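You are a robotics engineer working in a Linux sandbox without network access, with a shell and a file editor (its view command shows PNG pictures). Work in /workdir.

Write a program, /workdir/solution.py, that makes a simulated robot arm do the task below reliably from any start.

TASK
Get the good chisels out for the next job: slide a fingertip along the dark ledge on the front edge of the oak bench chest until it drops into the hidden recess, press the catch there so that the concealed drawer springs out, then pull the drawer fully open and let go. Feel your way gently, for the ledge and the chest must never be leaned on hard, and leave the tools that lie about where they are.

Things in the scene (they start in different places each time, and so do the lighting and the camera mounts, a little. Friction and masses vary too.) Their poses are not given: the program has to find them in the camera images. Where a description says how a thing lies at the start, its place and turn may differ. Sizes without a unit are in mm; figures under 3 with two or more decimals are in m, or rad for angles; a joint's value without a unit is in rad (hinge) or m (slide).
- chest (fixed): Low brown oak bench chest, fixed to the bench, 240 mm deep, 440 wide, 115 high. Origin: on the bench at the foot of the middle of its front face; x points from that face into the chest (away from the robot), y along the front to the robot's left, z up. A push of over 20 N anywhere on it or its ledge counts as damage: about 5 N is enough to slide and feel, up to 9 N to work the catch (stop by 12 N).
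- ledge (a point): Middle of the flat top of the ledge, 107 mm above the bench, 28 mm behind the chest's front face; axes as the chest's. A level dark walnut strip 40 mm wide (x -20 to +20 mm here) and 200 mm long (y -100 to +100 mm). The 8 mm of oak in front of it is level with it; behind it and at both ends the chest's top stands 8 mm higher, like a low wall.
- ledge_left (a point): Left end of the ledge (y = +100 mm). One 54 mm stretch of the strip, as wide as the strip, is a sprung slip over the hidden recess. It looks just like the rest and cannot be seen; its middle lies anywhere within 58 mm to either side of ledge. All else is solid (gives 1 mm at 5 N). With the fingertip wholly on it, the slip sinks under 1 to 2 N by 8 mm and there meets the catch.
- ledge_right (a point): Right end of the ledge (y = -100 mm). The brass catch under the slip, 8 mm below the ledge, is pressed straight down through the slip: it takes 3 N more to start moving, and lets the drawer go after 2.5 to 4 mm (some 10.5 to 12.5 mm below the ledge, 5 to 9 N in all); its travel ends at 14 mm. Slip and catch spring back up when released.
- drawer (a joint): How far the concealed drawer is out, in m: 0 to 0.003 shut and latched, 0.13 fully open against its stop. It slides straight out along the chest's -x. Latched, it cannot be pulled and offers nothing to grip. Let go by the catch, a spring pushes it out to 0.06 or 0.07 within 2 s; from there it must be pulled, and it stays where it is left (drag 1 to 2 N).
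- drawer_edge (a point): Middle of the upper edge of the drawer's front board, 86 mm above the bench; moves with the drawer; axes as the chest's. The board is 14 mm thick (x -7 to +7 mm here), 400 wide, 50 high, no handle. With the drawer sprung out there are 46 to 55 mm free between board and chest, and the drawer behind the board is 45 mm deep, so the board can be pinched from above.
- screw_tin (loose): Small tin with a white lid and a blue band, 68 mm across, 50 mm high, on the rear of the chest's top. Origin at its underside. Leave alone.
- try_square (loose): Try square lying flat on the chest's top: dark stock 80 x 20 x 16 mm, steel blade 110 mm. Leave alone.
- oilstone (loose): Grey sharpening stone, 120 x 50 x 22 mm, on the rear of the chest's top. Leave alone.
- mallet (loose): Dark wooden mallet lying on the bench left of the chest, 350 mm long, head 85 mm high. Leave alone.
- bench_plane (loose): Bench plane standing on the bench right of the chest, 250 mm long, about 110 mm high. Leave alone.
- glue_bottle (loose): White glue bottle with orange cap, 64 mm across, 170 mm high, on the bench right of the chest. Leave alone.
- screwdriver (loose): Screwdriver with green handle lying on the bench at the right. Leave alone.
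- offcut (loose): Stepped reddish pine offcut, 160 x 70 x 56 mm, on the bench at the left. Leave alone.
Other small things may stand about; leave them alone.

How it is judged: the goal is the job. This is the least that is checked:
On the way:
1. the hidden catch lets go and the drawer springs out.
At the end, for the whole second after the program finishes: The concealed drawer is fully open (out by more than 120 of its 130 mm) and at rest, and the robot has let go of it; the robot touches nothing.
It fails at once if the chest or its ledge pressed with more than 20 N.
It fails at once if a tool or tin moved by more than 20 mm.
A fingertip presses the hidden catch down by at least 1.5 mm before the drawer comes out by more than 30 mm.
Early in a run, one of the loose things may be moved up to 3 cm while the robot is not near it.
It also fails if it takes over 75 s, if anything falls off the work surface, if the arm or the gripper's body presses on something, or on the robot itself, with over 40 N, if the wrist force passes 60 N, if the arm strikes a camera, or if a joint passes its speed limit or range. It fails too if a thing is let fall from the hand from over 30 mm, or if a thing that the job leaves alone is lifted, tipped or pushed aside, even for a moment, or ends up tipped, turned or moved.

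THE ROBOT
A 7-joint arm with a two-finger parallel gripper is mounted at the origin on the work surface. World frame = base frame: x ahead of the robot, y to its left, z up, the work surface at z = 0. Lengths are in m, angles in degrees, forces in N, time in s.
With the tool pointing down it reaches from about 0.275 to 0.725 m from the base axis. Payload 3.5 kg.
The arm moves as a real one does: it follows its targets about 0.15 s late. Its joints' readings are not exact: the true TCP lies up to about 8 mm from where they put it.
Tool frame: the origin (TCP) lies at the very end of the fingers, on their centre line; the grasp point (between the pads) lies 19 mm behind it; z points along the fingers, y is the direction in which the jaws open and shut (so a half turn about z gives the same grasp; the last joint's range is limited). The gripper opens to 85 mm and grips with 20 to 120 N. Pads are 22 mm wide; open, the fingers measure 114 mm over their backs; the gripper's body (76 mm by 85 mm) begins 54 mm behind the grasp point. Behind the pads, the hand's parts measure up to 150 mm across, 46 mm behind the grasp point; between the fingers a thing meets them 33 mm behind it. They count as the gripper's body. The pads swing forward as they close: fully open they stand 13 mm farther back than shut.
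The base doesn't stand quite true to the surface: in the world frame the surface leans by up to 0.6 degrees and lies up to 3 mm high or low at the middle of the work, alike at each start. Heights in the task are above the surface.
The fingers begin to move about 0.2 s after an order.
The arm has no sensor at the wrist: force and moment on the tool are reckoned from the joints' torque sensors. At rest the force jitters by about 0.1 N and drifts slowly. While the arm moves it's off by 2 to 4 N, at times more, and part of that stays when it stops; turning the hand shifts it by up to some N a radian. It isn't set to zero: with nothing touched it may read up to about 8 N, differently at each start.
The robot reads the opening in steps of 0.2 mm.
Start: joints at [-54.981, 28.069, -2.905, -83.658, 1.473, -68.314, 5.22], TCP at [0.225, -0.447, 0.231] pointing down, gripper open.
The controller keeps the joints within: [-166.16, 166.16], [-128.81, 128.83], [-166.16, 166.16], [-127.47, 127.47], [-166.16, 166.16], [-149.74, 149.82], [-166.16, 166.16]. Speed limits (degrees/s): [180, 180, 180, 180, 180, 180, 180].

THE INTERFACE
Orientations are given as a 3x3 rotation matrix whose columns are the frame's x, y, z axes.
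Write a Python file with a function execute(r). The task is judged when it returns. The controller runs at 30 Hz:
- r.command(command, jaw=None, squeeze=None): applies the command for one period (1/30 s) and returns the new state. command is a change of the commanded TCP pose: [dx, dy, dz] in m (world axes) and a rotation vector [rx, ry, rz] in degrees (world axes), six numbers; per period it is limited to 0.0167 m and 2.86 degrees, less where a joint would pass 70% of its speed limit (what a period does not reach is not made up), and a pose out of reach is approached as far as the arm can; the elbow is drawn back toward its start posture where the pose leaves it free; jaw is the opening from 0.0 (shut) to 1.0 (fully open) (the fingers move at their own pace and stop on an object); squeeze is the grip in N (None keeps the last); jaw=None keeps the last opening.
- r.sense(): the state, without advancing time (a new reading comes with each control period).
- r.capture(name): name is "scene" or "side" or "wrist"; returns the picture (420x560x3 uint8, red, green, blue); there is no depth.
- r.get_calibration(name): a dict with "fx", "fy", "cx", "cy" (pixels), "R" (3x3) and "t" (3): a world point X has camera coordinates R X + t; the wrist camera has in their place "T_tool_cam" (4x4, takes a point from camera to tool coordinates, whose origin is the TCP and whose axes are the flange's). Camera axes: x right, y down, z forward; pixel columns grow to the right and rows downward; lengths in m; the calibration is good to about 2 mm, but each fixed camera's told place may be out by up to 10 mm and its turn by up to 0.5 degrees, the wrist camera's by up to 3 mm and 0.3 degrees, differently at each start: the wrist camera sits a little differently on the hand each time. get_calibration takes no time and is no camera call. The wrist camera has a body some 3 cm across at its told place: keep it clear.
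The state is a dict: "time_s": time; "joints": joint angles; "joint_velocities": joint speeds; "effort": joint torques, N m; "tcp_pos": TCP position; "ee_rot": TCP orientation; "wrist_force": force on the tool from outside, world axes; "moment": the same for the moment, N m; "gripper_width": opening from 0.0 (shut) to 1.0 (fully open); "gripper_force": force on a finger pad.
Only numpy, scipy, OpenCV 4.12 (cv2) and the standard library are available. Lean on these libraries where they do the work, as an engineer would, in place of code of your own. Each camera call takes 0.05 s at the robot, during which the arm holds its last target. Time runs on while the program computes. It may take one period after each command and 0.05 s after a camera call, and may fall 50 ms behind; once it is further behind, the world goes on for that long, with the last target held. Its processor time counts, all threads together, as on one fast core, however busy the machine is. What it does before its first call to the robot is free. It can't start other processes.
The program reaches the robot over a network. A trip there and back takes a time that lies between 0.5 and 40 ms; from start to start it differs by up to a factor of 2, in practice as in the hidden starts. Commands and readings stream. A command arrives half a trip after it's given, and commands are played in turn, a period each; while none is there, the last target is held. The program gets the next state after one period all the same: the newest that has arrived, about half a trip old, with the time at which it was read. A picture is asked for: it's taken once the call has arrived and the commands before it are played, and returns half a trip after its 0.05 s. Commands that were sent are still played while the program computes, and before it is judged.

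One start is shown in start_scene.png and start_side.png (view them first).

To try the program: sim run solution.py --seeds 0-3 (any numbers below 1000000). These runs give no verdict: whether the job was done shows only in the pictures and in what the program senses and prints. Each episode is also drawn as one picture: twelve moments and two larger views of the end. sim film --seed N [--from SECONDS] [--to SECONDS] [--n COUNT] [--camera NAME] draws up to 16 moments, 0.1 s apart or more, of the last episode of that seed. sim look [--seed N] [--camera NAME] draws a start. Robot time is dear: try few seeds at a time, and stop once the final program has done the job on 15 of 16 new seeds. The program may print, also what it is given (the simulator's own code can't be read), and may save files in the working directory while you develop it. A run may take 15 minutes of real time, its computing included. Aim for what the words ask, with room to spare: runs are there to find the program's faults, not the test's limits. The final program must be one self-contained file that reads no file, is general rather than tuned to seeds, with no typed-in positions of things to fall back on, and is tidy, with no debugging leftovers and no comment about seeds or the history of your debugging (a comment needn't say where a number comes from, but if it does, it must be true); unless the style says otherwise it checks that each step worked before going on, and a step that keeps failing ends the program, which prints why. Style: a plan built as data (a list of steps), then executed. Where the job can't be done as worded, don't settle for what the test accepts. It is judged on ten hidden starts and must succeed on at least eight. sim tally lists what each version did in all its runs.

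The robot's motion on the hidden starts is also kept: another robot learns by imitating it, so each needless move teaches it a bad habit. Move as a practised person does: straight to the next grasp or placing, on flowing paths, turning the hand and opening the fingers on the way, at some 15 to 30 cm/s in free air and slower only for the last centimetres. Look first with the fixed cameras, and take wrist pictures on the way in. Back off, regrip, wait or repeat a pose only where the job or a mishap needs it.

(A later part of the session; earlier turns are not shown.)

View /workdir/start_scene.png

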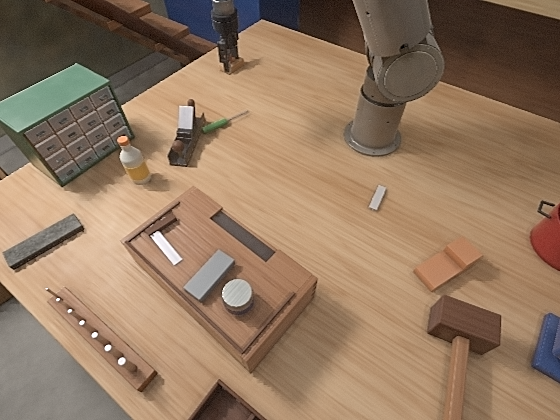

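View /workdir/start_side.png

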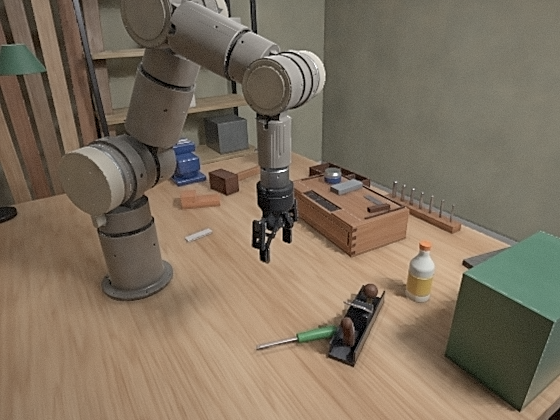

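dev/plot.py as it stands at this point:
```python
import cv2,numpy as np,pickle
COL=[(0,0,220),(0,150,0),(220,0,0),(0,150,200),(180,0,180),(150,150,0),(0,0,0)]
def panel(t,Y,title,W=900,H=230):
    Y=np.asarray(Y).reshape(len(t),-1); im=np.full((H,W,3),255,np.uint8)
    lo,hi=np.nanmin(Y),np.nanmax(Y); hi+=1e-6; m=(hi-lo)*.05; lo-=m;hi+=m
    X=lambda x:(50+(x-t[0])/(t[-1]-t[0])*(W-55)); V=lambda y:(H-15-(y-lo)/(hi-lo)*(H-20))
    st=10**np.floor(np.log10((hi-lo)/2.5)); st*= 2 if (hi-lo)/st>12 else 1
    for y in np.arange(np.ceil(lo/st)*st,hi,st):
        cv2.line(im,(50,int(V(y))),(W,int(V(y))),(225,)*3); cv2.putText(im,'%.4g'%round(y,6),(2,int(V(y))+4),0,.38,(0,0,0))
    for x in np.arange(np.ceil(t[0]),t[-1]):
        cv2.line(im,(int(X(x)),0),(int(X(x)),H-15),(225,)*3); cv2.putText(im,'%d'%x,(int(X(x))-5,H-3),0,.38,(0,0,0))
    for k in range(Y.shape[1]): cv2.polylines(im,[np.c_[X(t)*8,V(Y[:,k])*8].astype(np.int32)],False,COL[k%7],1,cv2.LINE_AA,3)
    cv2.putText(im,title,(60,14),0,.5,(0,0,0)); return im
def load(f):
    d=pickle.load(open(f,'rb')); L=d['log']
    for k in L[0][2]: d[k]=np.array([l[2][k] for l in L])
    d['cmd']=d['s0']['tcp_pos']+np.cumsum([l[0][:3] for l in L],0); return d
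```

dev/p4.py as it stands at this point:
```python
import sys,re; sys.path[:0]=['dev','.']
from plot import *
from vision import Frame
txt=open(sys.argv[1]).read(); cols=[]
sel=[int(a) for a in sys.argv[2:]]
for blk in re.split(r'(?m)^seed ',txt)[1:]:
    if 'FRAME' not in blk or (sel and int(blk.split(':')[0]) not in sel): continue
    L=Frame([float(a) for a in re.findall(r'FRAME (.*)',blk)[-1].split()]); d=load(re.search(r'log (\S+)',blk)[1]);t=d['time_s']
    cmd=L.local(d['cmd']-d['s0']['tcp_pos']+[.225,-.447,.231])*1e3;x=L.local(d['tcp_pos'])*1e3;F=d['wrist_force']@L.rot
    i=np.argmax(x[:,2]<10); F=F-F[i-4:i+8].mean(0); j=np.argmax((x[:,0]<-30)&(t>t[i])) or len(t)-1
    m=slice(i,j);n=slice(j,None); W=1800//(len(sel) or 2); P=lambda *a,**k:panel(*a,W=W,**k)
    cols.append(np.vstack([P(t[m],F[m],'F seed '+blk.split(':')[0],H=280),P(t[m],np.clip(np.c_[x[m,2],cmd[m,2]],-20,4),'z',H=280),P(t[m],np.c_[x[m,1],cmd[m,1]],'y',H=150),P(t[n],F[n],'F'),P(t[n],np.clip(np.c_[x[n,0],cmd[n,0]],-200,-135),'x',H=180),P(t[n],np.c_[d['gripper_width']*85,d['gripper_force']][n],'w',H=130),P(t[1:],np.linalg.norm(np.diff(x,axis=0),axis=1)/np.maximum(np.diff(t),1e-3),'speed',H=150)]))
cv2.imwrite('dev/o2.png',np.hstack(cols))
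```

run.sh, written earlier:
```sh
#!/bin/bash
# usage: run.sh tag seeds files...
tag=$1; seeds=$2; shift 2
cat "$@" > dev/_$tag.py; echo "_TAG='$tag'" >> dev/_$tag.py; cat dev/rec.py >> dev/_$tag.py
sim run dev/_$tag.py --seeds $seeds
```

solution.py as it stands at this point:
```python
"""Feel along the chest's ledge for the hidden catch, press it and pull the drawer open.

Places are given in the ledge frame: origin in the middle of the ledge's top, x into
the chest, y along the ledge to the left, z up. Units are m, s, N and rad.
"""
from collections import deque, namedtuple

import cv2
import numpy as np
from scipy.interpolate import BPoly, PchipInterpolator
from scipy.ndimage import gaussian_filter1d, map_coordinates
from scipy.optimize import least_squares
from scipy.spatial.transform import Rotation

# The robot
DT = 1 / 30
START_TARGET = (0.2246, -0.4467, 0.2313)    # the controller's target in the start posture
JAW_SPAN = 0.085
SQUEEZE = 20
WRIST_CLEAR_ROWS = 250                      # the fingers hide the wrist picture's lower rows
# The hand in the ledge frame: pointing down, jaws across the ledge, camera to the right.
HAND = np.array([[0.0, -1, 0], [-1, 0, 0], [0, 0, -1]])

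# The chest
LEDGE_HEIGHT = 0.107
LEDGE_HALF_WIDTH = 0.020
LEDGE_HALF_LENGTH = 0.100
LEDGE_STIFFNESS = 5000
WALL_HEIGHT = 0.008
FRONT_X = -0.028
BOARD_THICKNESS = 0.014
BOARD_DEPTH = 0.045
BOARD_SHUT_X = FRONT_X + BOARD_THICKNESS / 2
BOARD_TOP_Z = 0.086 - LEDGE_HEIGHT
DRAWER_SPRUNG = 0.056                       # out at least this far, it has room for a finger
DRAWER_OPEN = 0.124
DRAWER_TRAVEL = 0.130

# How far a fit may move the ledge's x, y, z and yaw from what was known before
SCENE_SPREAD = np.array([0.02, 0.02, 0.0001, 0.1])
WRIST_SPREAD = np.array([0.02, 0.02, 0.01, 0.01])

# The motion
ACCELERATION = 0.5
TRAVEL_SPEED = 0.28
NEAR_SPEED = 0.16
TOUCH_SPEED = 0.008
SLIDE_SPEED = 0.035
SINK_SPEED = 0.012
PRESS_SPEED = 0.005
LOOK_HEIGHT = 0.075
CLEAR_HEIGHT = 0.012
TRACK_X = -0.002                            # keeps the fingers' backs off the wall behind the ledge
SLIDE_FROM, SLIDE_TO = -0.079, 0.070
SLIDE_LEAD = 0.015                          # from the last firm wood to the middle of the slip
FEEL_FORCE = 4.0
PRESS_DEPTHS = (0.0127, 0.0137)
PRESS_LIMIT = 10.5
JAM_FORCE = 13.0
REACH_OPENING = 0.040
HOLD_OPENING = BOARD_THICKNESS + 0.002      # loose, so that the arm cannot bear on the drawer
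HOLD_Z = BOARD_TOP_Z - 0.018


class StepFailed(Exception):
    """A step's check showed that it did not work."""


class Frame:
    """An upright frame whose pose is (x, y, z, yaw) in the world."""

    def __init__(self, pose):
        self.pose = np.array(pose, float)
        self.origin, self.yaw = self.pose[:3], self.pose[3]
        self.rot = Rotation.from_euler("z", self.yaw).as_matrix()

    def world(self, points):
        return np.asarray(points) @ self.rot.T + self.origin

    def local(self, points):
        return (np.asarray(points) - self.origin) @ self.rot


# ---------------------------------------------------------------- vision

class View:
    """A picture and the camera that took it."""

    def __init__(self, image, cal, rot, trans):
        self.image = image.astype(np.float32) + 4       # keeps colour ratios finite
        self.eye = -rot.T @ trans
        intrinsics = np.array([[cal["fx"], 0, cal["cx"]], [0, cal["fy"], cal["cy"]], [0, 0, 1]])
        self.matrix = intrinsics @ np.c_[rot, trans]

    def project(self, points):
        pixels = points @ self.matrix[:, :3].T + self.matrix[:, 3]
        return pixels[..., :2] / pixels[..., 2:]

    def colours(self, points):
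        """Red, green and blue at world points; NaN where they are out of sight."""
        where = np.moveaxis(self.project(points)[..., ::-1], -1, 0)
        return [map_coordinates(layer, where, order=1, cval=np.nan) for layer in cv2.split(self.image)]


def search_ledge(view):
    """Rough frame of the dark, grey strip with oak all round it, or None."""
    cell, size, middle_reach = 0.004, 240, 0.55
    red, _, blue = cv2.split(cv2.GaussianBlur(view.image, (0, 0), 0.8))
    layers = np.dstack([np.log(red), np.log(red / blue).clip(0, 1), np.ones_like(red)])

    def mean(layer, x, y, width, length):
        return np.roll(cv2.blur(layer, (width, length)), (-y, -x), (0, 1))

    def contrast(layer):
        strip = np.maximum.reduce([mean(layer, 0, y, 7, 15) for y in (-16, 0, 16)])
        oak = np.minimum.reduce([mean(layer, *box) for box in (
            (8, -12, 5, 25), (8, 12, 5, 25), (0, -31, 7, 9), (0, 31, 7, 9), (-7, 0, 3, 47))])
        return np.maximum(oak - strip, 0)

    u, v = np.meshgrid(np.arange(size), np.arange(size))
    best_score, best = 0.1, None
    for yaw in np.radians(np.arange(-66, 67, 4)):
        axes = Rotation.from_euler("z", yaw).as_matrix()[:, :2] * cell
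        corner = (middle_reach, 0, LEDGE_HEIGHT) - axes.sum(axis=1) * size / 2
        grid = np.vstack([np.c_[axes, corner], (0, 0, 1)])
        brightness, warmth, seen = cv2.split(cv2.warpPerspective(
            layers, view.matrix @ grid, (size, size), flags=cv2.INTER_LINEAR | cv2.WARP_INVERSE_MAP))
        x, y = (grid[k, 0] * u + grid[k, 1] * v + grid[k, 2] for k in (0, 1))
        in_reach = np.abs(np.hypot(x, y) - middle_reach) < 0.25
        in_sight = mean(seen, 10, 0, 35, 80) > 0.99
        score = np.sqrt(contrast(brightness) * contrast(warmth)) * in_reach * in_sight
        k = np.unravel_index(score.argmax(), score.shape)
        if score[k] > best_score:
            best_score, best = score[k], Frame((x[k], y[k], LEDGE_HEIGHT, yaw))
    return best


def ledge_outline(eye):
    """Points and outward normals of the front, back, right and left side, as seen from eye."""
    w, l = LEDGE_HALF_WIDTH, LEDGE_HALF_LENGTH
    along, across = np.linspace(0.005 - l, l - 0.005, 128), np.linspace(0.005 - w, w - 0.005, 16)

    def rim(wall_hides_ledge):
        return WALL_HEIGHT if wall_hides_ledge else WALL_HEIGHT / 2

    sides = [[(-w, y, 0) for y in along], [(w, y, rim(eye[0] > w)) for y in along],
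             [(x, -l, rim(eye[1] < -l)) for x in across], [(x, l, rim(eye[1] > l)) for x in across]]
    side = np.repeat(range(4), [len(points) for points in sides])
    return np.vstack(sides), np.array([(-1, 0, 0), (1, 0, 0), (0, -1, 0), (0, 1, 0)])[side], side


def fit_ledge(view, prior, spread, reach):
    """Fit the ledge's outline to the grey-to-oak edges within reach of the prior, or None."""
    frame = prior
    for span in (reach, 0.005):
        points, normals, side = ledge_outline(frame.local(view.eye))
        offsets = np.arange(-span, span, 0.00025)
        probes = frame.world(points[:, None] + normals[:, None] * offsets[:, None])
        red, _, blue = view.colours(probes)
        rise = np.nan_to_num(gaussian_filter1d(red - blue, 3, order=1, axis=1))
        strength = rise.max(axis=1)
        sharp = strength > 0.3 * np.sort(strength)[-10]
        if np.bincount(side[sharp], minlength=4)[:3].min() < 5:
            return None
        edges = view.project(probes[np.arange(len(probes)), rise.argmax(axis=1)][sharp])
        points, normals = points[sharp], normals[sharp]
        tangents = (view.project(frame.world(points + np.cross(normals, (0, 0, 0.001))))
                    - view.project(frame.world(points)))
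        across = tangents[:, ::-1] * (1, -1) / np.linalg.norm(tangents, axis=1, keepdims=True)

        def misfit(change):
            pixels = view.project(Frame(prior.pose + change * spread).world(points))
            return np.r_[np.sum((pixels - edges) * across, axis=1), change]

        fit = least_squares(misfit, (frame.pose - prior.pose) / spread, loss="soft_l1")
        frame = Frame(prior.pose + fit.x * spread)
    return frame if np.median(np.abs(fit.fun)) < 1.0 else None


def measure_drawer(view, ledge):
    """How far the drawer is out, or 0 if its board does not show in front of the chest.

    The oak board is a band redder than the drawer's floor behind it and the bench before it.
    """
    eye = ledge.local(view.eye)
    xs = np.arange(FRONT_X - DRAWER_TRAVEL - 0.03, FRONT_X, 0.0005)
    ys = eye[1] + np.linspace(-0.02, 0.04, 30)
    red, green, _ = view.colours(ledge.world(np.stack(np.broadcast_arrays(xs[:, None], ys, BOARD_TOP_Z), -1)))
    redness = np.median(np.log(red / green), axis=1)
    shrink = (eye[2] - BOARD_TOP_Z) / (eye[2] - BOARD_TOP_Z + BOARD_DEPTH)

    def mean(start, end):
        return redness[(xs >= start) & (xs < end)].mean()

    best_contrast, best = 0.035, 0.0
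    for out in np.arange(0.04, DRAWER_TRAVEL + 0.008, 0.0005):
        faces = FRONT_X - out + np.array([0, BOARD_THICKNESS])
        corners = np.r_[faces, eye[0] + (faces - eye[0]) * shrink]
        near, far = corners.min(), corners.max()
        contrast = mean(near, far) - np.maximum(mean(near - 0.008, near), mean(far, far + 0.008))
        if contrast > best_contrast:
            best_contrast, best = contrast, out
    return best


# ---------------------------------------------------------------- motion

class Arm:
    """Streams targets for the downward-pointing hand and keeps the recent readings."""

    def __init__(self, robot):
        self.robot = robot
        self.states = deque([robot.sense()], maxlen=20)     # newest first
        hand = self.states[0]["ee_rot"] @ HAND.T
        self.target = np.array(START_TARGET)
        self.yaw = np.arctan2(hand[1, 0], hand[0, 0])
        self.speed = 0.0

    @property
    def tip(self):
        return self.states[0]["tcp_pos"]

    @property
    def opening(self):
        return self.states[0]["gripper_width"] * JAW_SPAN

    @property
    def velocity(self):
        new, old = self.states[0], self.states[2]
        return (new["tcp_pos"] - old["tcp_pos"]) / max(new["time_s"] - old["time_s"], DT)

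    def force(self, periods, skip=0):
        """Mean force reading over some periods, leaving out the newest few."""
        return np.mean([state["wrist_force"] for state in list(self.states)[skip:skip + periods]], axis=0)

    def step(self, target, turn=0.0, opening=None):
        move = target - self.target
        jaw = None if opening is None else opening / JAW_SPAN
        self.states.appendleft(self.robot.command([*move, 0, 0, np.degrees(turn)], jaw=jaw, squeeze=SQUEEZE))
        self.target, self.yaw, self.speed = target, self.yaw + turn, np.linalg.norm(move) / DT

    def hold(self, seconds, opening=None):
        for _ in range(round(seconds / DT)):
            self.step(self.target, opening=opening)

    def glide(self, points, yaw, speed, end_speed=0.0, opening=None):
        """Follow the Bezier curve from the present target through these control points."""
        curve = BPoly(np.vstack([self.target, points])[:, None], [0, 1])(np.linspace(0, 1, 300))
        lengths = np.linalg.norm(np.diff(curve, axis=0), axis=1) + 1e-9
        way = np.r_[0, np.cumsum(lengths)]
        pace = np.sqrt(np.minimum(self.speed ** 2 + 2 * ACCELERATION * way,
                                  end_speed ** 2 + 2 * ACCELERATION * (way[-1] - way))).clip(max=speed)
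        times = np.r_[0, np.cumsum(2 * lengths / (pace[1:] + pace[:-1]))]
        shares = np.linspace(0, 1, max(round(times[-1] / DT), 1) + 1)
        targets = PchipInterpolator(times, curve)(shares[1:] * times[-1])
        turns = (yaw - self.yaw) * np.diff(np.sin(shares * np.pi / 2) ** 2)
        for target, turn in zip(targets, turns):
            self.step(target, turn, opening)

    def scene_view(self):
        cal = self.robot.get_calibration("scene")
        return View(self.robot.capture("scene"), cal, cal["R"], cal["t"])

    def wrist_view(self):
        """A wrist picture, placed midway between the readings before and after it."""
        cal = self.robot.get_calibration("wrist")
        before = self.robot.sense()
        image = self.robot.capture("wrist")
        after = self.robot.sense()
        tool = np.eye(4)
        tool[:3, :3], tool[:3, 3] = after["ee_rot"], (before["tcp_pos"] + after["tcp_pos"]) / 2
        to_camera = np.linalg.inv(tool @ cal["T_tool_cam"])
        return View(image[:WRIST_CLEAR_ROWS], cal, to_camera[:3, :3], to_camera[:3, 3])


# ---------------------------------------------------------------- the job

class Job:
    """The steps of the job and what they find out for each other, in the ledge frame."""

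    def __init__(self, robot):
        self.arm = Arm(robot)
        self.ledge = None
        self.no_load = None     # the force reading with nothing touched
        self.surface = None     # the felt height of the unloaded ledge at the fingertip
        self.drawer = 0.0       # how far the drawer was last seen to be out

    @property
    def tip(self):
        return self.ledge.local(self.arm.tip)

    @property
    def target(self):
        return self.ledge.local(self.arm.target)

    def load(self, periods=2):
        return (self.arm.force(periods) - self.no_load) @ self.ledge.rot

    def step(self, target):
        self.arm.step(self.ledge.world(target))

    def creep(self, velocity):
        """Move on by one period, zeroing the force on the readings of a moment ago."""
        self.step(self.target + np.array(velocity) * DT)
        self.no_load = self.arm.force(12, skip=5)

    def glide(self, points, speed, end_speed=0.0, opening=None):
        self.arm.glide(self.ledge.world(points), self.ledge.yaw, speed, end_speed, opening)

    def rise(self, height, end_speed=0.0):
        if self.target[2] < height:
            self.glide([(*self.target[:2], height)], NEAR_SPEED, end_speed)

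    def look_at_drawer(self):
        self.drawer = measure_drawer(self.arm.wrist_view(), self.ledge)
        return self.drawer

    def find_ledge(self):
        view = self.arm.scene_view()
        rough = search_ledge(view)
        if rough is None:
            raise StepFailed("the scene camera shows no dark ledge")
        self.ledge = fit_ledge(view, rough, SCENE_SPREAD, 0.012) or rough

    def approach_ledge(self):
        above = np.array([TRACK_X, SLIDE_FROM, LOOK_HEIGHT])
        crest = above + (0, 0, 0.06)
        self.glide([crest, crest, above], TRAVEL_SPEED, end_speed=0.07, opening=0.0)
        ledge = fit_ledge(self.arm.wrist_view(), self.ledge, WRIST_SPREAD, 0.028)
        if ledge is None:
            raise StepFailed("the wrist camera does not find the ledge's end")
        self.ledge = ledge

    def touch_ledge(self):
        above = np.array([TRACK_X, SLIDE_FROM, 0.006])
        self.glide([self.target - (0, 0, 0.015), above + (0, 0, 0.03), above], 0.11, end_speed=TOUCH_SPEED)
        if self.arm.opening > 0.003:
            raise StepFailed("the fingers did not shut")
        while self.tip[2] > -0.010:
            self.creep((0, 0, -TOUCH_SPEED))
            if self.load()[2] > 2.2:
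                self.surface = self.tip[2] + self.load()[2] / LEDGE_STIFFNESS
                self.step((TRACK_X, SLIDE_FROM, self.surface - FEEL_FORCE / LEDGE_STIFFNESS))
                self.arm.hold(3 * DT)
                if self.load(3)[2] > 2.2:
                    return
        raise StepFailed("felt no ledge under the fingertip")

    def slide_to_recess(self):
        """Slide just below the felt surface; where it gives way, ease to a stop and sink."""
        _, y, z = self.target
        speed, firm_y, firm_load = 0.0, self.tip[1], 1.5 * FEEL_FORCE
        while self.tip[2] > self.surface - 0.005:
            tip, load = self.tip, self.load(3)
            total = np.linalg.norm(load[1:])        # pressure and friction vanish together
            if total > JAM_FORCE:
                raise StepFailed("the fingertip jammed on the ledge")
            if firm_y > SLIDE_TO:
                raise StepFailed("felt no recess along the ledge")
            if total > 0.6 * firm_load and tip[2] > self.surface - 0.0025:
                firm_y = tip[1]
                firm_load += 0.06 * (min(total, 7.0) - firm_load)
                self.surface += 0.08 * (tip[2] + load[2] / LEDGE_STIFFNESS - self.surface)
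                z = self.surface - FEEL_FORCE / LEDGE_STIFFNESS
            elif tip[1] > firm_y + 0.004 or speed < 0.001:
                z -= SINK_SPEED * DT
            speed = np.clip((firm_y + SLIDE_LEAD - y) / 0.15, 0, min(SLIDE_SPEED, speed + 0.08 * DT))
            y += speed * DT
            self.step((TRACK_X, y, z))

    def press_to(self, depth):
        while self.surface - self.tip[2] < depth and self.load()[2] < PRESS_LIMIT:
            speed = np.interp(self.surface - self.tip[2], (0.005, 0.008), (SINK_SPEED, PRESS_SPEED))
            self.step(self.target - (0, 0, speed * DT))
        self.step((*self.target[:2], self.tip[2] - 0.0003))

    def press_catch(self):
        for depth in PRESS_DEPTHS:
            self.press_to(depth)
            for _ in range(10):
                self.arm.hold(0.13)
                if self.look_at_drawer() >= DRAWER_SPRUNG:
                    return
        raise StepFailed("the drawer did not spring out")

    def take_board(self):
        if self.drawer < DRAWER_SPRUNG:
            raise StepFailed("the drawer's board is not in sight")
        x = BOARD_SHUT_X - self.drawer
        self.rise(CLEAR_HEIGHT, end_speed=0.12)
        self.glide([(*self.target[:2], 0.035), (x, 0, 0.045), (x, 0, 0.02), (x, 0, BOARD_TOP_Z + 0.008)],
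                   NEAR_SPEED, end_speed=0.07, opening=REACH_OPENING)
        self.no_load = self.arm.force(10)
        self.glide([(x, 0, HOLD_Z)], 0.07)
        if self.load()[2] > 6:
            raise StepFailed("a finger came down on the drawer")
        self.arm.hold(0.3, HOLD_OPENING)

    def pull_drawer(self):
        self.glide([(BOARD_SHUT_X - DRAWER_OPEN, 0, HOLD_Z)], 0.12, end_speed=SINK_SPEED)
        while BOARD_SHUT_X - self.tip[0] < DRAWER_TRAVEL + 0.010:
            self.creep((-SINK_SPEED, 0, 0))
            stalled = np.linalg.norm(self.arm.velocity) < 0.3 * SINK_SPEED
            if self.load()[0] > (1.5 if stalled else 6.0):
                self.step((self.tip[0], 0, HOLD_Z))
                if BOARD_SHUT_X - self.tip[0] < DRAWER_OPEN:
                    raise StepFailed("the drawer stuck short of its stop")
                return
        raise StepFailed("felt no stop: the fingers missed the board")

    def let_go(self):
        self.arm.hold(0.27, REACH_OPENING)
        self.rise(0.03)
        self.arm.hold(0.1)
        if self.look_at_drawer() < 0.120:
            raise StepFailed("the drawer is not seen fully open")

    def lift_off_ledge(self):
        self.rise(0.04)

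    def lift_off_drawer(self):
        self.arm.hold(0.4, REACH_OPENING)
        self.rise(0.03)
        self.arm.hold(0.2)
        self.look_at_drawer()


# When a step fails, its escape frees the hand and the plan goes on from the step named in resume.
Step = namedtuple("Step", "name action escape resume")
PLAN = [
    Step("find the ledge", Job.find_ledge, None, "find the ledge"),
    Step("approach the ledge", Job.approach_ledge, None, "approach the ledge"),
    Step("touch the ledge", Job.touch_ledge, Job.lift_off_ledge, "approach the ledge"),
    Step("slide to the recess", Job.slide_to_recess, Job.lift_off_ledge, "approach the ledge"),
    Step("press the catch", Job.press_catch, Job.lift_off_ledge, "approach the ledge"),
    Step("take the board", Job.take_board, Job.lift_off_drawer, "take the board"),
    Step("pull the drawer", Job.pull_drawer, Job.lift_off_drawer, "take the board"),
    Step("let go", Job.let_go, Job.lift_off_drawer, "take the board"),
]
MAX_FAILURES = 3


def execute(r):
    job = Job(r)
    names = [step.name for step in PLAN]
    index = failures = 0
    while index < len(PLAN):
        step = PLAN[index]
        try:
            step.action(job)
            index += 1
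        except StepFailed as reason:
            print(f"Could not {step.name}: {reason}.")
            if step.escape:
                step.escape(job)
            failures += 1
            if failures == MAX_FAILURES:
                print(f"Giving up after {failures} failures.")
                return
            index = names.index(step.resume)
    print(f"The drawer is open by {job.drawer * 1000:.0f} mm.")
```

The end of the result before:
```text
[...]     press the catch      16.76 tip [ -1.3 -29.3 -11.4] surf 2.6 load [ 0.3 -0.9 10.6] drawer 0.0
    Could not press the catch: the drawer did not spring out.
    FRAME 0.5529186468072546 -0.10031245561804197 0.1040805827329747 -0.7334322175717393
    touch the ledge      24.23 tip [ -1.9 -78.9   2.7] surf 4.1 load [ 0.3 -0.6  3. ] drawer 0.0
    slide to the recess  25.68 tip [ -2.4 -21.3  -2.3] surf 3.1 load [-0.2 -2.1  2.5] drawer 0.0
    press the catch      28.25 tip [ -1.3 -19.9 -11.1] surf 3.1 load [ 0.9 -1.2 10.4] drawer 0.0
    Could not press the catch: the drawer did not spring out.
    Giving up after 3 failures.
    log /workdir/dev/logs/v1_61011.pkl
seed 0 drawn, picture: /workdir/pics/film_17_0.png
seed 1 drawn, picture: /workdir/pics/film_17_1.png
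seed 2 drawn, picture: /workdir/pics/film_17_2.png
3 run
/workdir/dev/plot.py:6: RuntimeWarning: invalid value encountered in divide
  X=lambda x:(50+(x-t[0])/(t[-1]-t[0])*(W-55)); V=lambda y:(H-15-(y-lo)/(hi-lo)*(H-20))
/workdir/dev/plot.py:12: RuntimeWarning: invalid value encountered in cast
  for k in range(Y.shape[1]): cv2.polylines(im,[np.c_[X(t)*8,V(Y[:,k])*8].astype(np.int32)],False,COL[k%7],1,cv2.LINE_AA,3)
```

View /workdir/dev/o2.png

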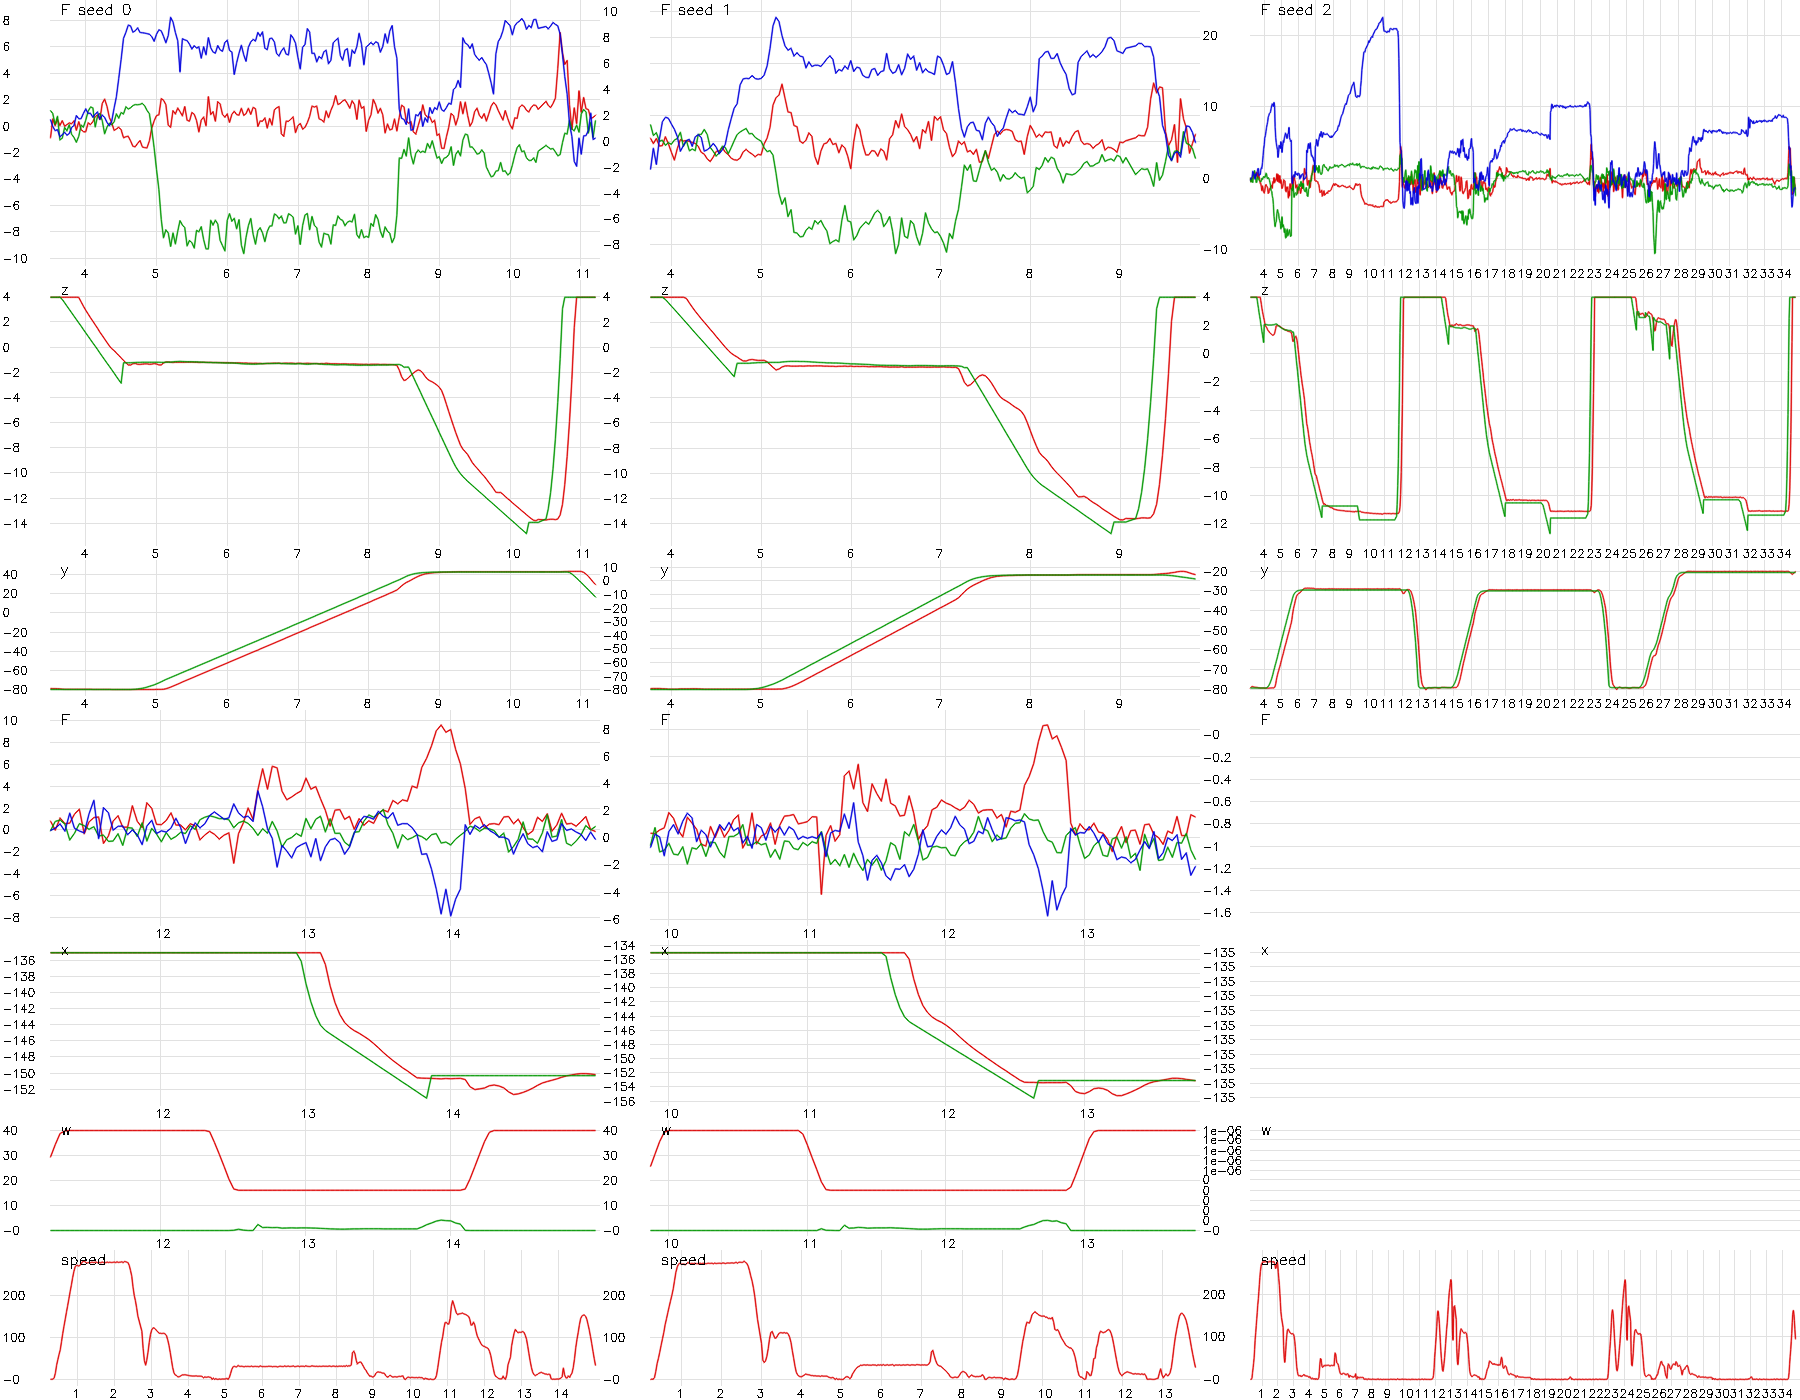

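```bash
cd /workdir; cat > dev/t4.py <<'E'
import sys,glob,time; sys.path[:0]=['dev','.']
from plot import *
from solution import *
def view(d,p,al=.5):
    n,im,a,b,k=p;c=d['cal']['wrist'];T=np.eye(4);T[:3,:3]=b['ee_rot'];T[:3,3]=a['tcp_pos']*(1-al)+al*b['tcp_pos'];T=np.linalg.inv(T@c['T_tool_cam'])
    return View(im[:250],c,T[:3,:3],T[:3,3])
if __name__=='__main__':
    d=load('dev/logs/v1_61011.pkl');L=Frame([0.55361,-0.10117,0.10639,-0.74458])
    v=view(d,d['pics'][4]);y=L.local(v.eye)[1]
    out=np.arange(-.02,.10,.0005);pts=np.stack(np.broadcast_arrays((FRONT_X-out)[:,None],y+np.linspace(-.02,.04,30),BOARD_TOP_Z),-1)
    r,g,b=v.colours(L.world(pts));pr=[np.median(c,1) for c in (np.log(r/g),np.log(r/b)/2,np.log(g)/4-1)]
    t=d['time_s'];m=t<12.5
    cmd=L.local(d['cmd']-d['s0']['tcp_pos']+START_TARGET)*1e3;x=L.local(d['tcp_pos'])*1e3
    top=np.hstack([d['pics'][1][1][:,:,::-1],d['pics'][4][1][:,:,::-1],panel(out*100,np.nan_to_num(np.array(pr).T),'',W=560,H=420)])
    cv2.imwrite('dev/o.png',np.vstack([top,panel(t[m],d['wrist_force'][m]@L.rot,'F',W=1680),panel(t[m],(x-cmd)[m].clip(-3,3),'err',W=1680),panel(t[m],d['joint_velocities'][m].clip(-2,2),'qd',W=1680),panel(t[m],d['joints'][m],'q',W=1680)]))
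E
python3 dev/t4.py
```

View /workdir/dev/o.png

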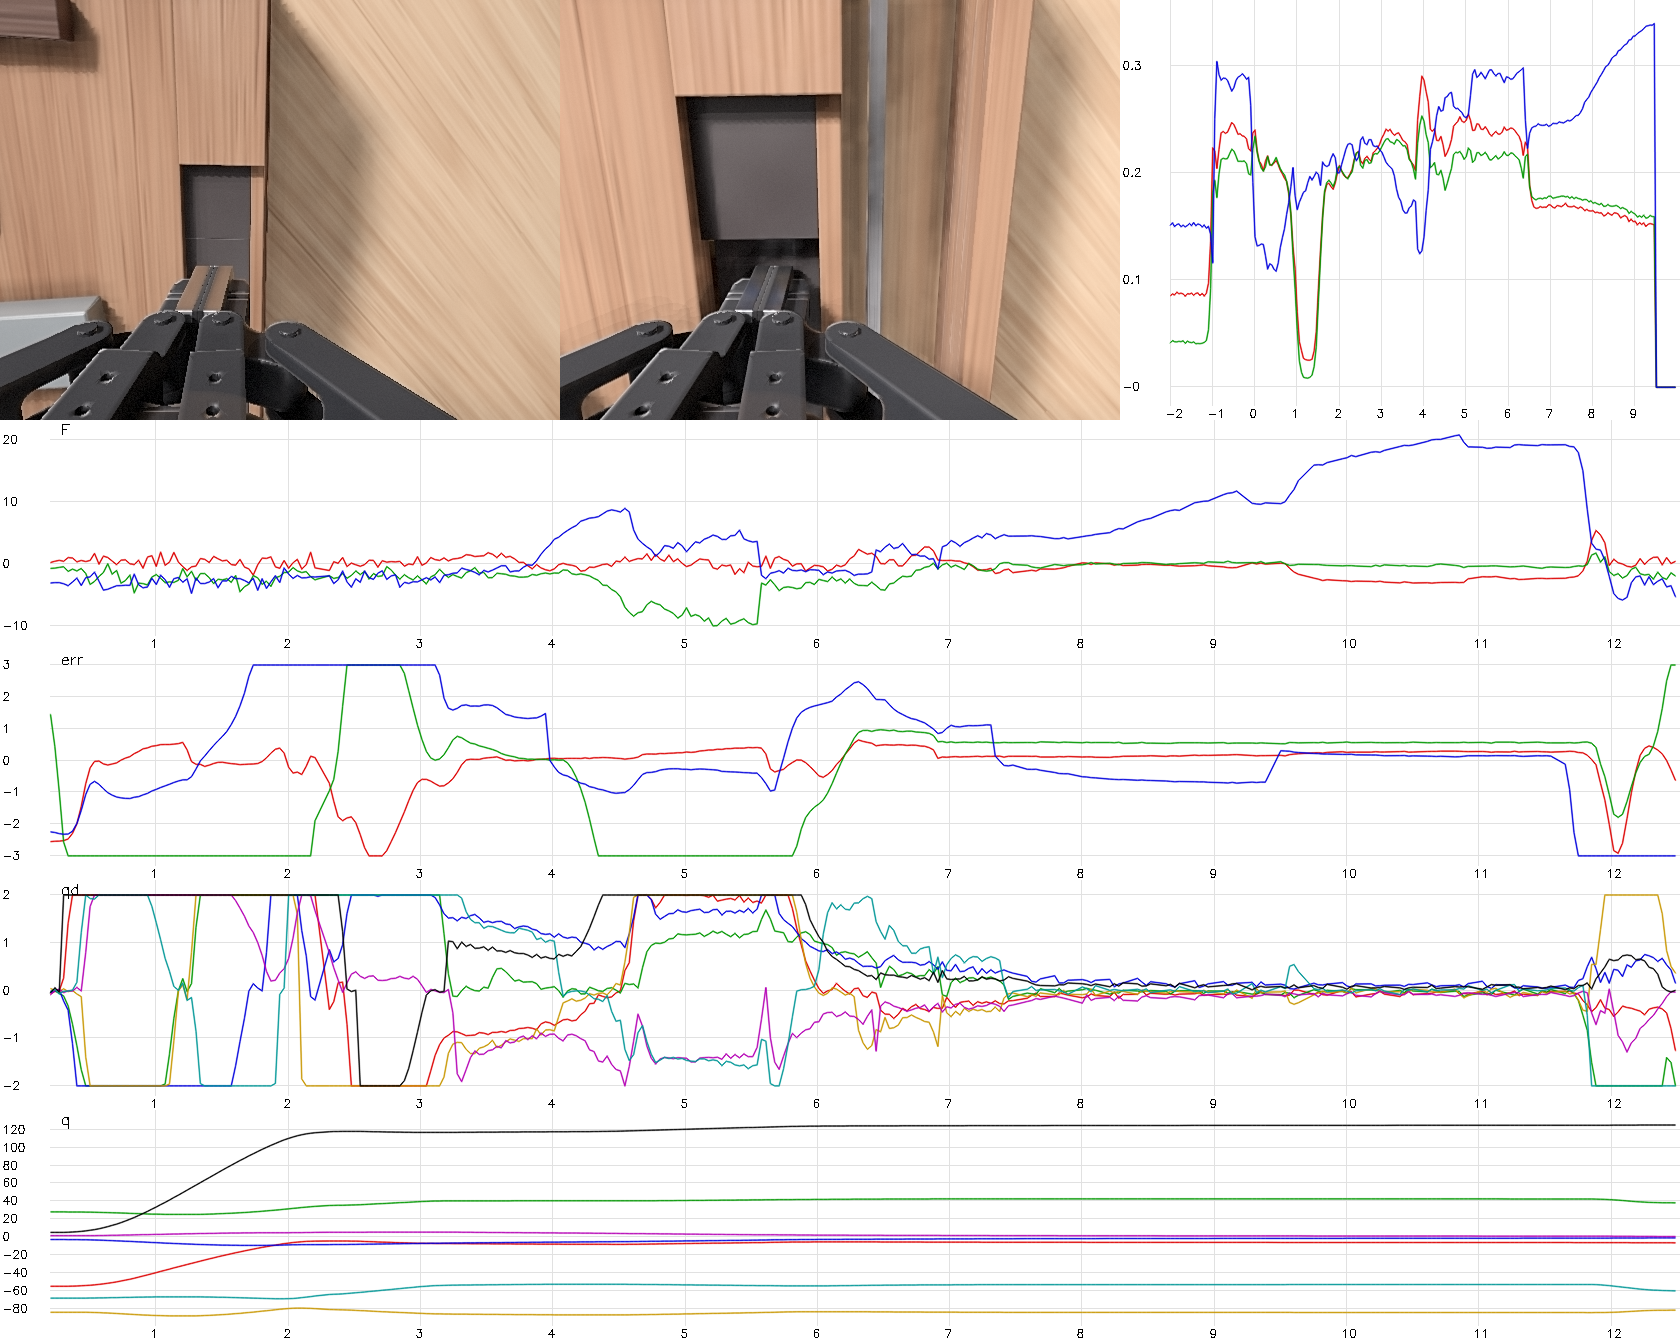

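```bash
cd /workdir; python3 - <<'E'
s=open('solution.py').read()
def rep(a,b):
    global s
    assert s.count(a)==1,a
    s=s.replace(a,b)
rep("The oak board is a band redder than the drawer's floor behind it and the bench before it.","The oak board's top and visible face make a band that is redder than the bench before it.")
rep("contrast = mean(near, far) - np.maximum(mean(near - 0.008, near), mean(far, far + 0.008))","contrast = mean(near, far) - mean(near - 0.012, near)")
rep("best_contrast, best = 0.035, 0.0","best_contrast, best = 0.03, 0.0")
rep("PRESS_DEPTHS = (0.0127, 0.0137)","PRESS_DEPTH = 0.0127")
rep("PRESS_SPEED = 0.005\n","PRESS_SPEED = 0.005\nPULL_SPEED = 0.12\nSTOP_SPEED = 0.010\n")
rep("""        self.drawer = 0.0       # how far the drawer was last seen to be out
""","""        self.drawer = 0.0       # how far the drawer was last seen or felt to be out
        self.presses = 0
""")
rep("""    def look_at_drawer(self):
        self.drawer = measure_drawer(self.arm.wrist_view(), self.ledge)
        return self.drawer

""","")
rep("""                z = self.surface - FEEL_FORCE / LEDGE_STIFFNESS
            elif""","""                excess = max(load[2] - FEEL_FORCE - 1, 0)
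                z = self.surface + (excess - FEEL_FORCE) / LEDGE_STIFFNESS
            elif""")
rep("speed + 0.08 * DT","speed + 0.12 * DT")
a=s.index("    def press_to(");b=s.index("        x = BOARD_SHUT_X - self.drawer")
s=s[:a]+'''    def press_catch(self):
        """Press past the catch's release, a little deeper if it is not the first try, and lift."""
        wanted = PRESS_DEPTH + 0.0006 * self.presses
        self.presses += 1
        while (depth := self.surface - self.tip[2]) < wanted and self.load()[2] < PRESS_LIMIT:
            speed = np.interp(depth, (0.005, 0.008), (SINK_SPEED, PRESS_SPEED))
            self.step(self.target - (0, 0, speed * DT))
        self.step((*self.target[:2], self.tip[2]))
        self.arm.speed = 0.0
        if depth < 0.0095:
            raise StepFailed("the catch did not give")
        self.rise(CLEAR_HEIGHT, end_speed=0.1)

    def find_board(self):
        for _ in range(10):
            self.drawer = measure_drawer(self.arm.wrist_view(), self.ledge)
            if self.drawer >= DRAWER_SPRUNG:
                return
            self.arm.hold(0.15)
        raise StepFailed("the drawer did not spring out")

    def take_board(self):
'''+s[b:]
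rep("""        self.rise(CLEAR_HEIGHT, end_speed=0.12)
""","")
a=s.index("    def pull_drawer(");b=s.index("    def lift_off_ledge")
s=s[:a]+'''    def pull_drawer(self):
        self.glide([(BOARD_SHUT_X - DRAWER_OPEN, 0, HOLD_Z)], PULL_SPEED, end_speed=STOP_SPEED)
        while BOARD_SHUT_X - self.tip[0] < DRAWER_TRAVEL + 0.010:
            self.creep((-STOP_SPEED, 0, 0))
            stalled = np.linalg.norm(self.arm.velocity) < 0.3 * STOP_SPEED
            if self.load()[0] > (1.5 if stalled else 6.0):
                self.drawer = BOARD_SHUT_X - self.tip[0]
                self.step((self.tip[0] + 0.0005, 0, HOLD_Z))
                if self.drawer < DRAWER_OPEN:
                    raise StepFailed("the drawer stuck short of its stop")
                return
        raise StepFailed("felt no stop, so the fingers missed the board")

    def let_go(self):
        self.arm.hold(0.3, REACH_OPENING)
        self.rise(0.02)
        if self.arm.opening < REACH_OPENING - 0.005:
            raise StepFailed("the fingers did not open")

'''+s[b:]
rep("""        self.arm.hold(0.2)
        self.look_at_drawer()
""","""        self.arm.hold(0.2)
""")
rep("""    Step("take the board", Job.take_board, Job.lift_off_drawer, "take the board"),
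    Step("pull the drawer", Job.pull_drawer, Job.lift_off_drawer, "take the board"),
    Step("let go", Job.let_go, Job.lift_off_drawer, "take the board"),
""","""    Step("find the board", Job.find_board, None, "approach the ledge"),
    Step("take the board", Job.take_board, Job.lift_off_drawer, "find the board"),
    Step("pull the drawer", Job.pull_drawer, Job.lift_off_drawer, "find the board"),
    Step("let go", Job.let_go, None, "let go"),
""")
rep('''print(f"The drawer is open by {job.drawer * 1000:.0f} mm.")''','''print(f"Done: the drawer met its stop at about {job.drawer * 1000:.0f} mm.")''')
open('solution.py','w').write(s)
E
cat >> dev/trace.py <<'E'
_ex0=execute
def execute(r):
    _ex0(r)
    for _ in range(12): r.command(np.zeros(6))
    r.capture('wrist')
E
sed -i 's/^def execute(r):\n    R=/&/' dev/rec.py
dev/run.sh v2 2-4 solution.py dev/trace.py | tee dev/out.txt; python3 dev/p4.py dev/out.txt 2 3 4
```

View /workdir/dev/o2.png

```text
seed 2: ran (13.62 s, 0.16 s of it while the program computed)
  peaks (forces smoothed over 0.04 s; joint_speed as a share of its limit): {'wrist_N': 9.47, 'joint_speed': 0.47}
  printed:
    FRAME 0.5535938366448369 -0.10109684423144127 0.10638394501019473 -0.743615961023991
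    touch the ledge      2.26 tip [ -1.9 -79.   -0.4] surf 0.8 load [-0.8  0.8  5.8] drawer 0.0
    slide to the recess  4.13 tip [ -2.2 -29.1  -4.8] surf 0.4 load [-1.9 -0.8 -0.5] drawer 0.0
    press the catch      6.10 tip [ -3.4 -29.2  -7.6] surf 0.4 load [1.4 2.  1.3] drawer 0.0
    find the board       7.60 tip [ -3.4 -29.2  -7.6] surf 0.4 load [1.4 2.  1.3] drawer 66.0
    take the board       7.60 tip [-86.7  -0.  -38.5] surf 0.4 load [ 0.3 -1.  -1. ] drawer 66.0
    pull the drawer      9.28 tip [-151.1    0.2  -38.9] surf 0.4 load [ 4.7  1.  -3. ] drawer 130.0
    let go               10.84 tip [-150.     0.2   13.1] surf 0.4 load [-2.3  0.8 -1.1] drawer 130.0
    Done: the drawer met its stop at about 130 mm.
    log /workdir/dev/logs/v2_61011.pkl
seed 3: ran (14.76 s, 0.16 s of it while the program computed)
  peaks (forces smoothed over 0.04 s; joint_speed as a share of its limit): {'wrist_N': 8.68, 'joint_speed': 0.26}
  printed:
    FRAME 0.6255384176361319 -0.12335136738100913 0.10605677998335894 0.031518313694476066
    touch the ledge      2.48 tip [ -2.  -79.1   0.2] surf 1.2 load [-0.5  0.6  4.9] drawer 0.0
    slide to the recess  4.28 tip [-1.5  6.  -4.7] surf 0.7 load [-0.1 -2.6  0.6] drawer 0.0
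    press the catch      7.35 tip [-3.7  6.8 -7. ] surf 0.7 load [ 4.2 -0.7  2.4] drawer 0.0
    find the board       8.72 tip [-3.7  6.8 -7. ] surf 0.7 load [ 4.2 -0.7  2.4] drawer 66.5
    take the board       8.72 tip [-87.3  -0.1 -38.5] surf 0.7 load [-0.2 -1.2 -0.9] drawer 66.5
    pull the drawer      10.35 tip [-151.9    0.   -39. ] surf 0.7 load [ 4.3 -0.3 -3.1] drawer 130.9
    let go               11.98 tip [-150.7    0.2   13.8] surf 0.7 load [-0.6 -0.7 -1.8] drawer 130.9
    Done: the drawer met its stop at about 131 mm.
    log /workdir/dev/logs/v2_40777.pkl
seed 4: ran (15.77 s, 0.16 s of it while the program computed)
  peaks (forces smoothed over 0.04 s; joint_speed as a share of its limit): {'wrist_N': 9.87, 'joint_speed': 0.26}
  printed:
    FRAME 0.6026700348564272 -0.07848150112267474 0.10155321281441547 0.11666747224761088
    touch the ledge      2.49 tip [ -1.7 -79.4   4.1] surf 5.4 load [-0.6  3.4  5.6] drawer 0.0
    slide to the recess  3.93 tip [-1.5 42.3 -0.3] surf 4.8 load [-0.7 -0.2  1.2] drawer 0.0
    press the catch      8.30 tip [-3.  42.8 -5.5] surf 4.8 load [ 4.9 -1.   3.9] drawer 0.0
    find the board       9.67 tip [-3.  42.8 -5.5] surf 4.8 load [ 4.9 -1.   3.9] drawer 67.5
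    take the board       9.67 tip [-88.5  -0.2 -38.5] surf 4.8 load [-1.3  0.6  0.8] drawer 67.5
    pull the drawer      11.38 tip [-151.2   -0.   -39. ] surf 4.8 load [ 3.1 -1.6 -4.7] drawer 130.2
    let go               12.98 tip [-1.501e+02  1.000e-01  1.320e+01] surf 4.8 load [-2.4 -0.9 -1.6] drawer 130.2
    Done: the drawer met its stop at about 130 mm.
    log /workdir/dev/logs/v2_52750.pkl
seed 2 drawn, picture: /workdir/pics/film_20_2.png
seed 3 drawn, picture: /workdir/pics/film_20_3.png
seed 4 drawn, picture: /workdir/pics/film_20_4.png
3 run
```

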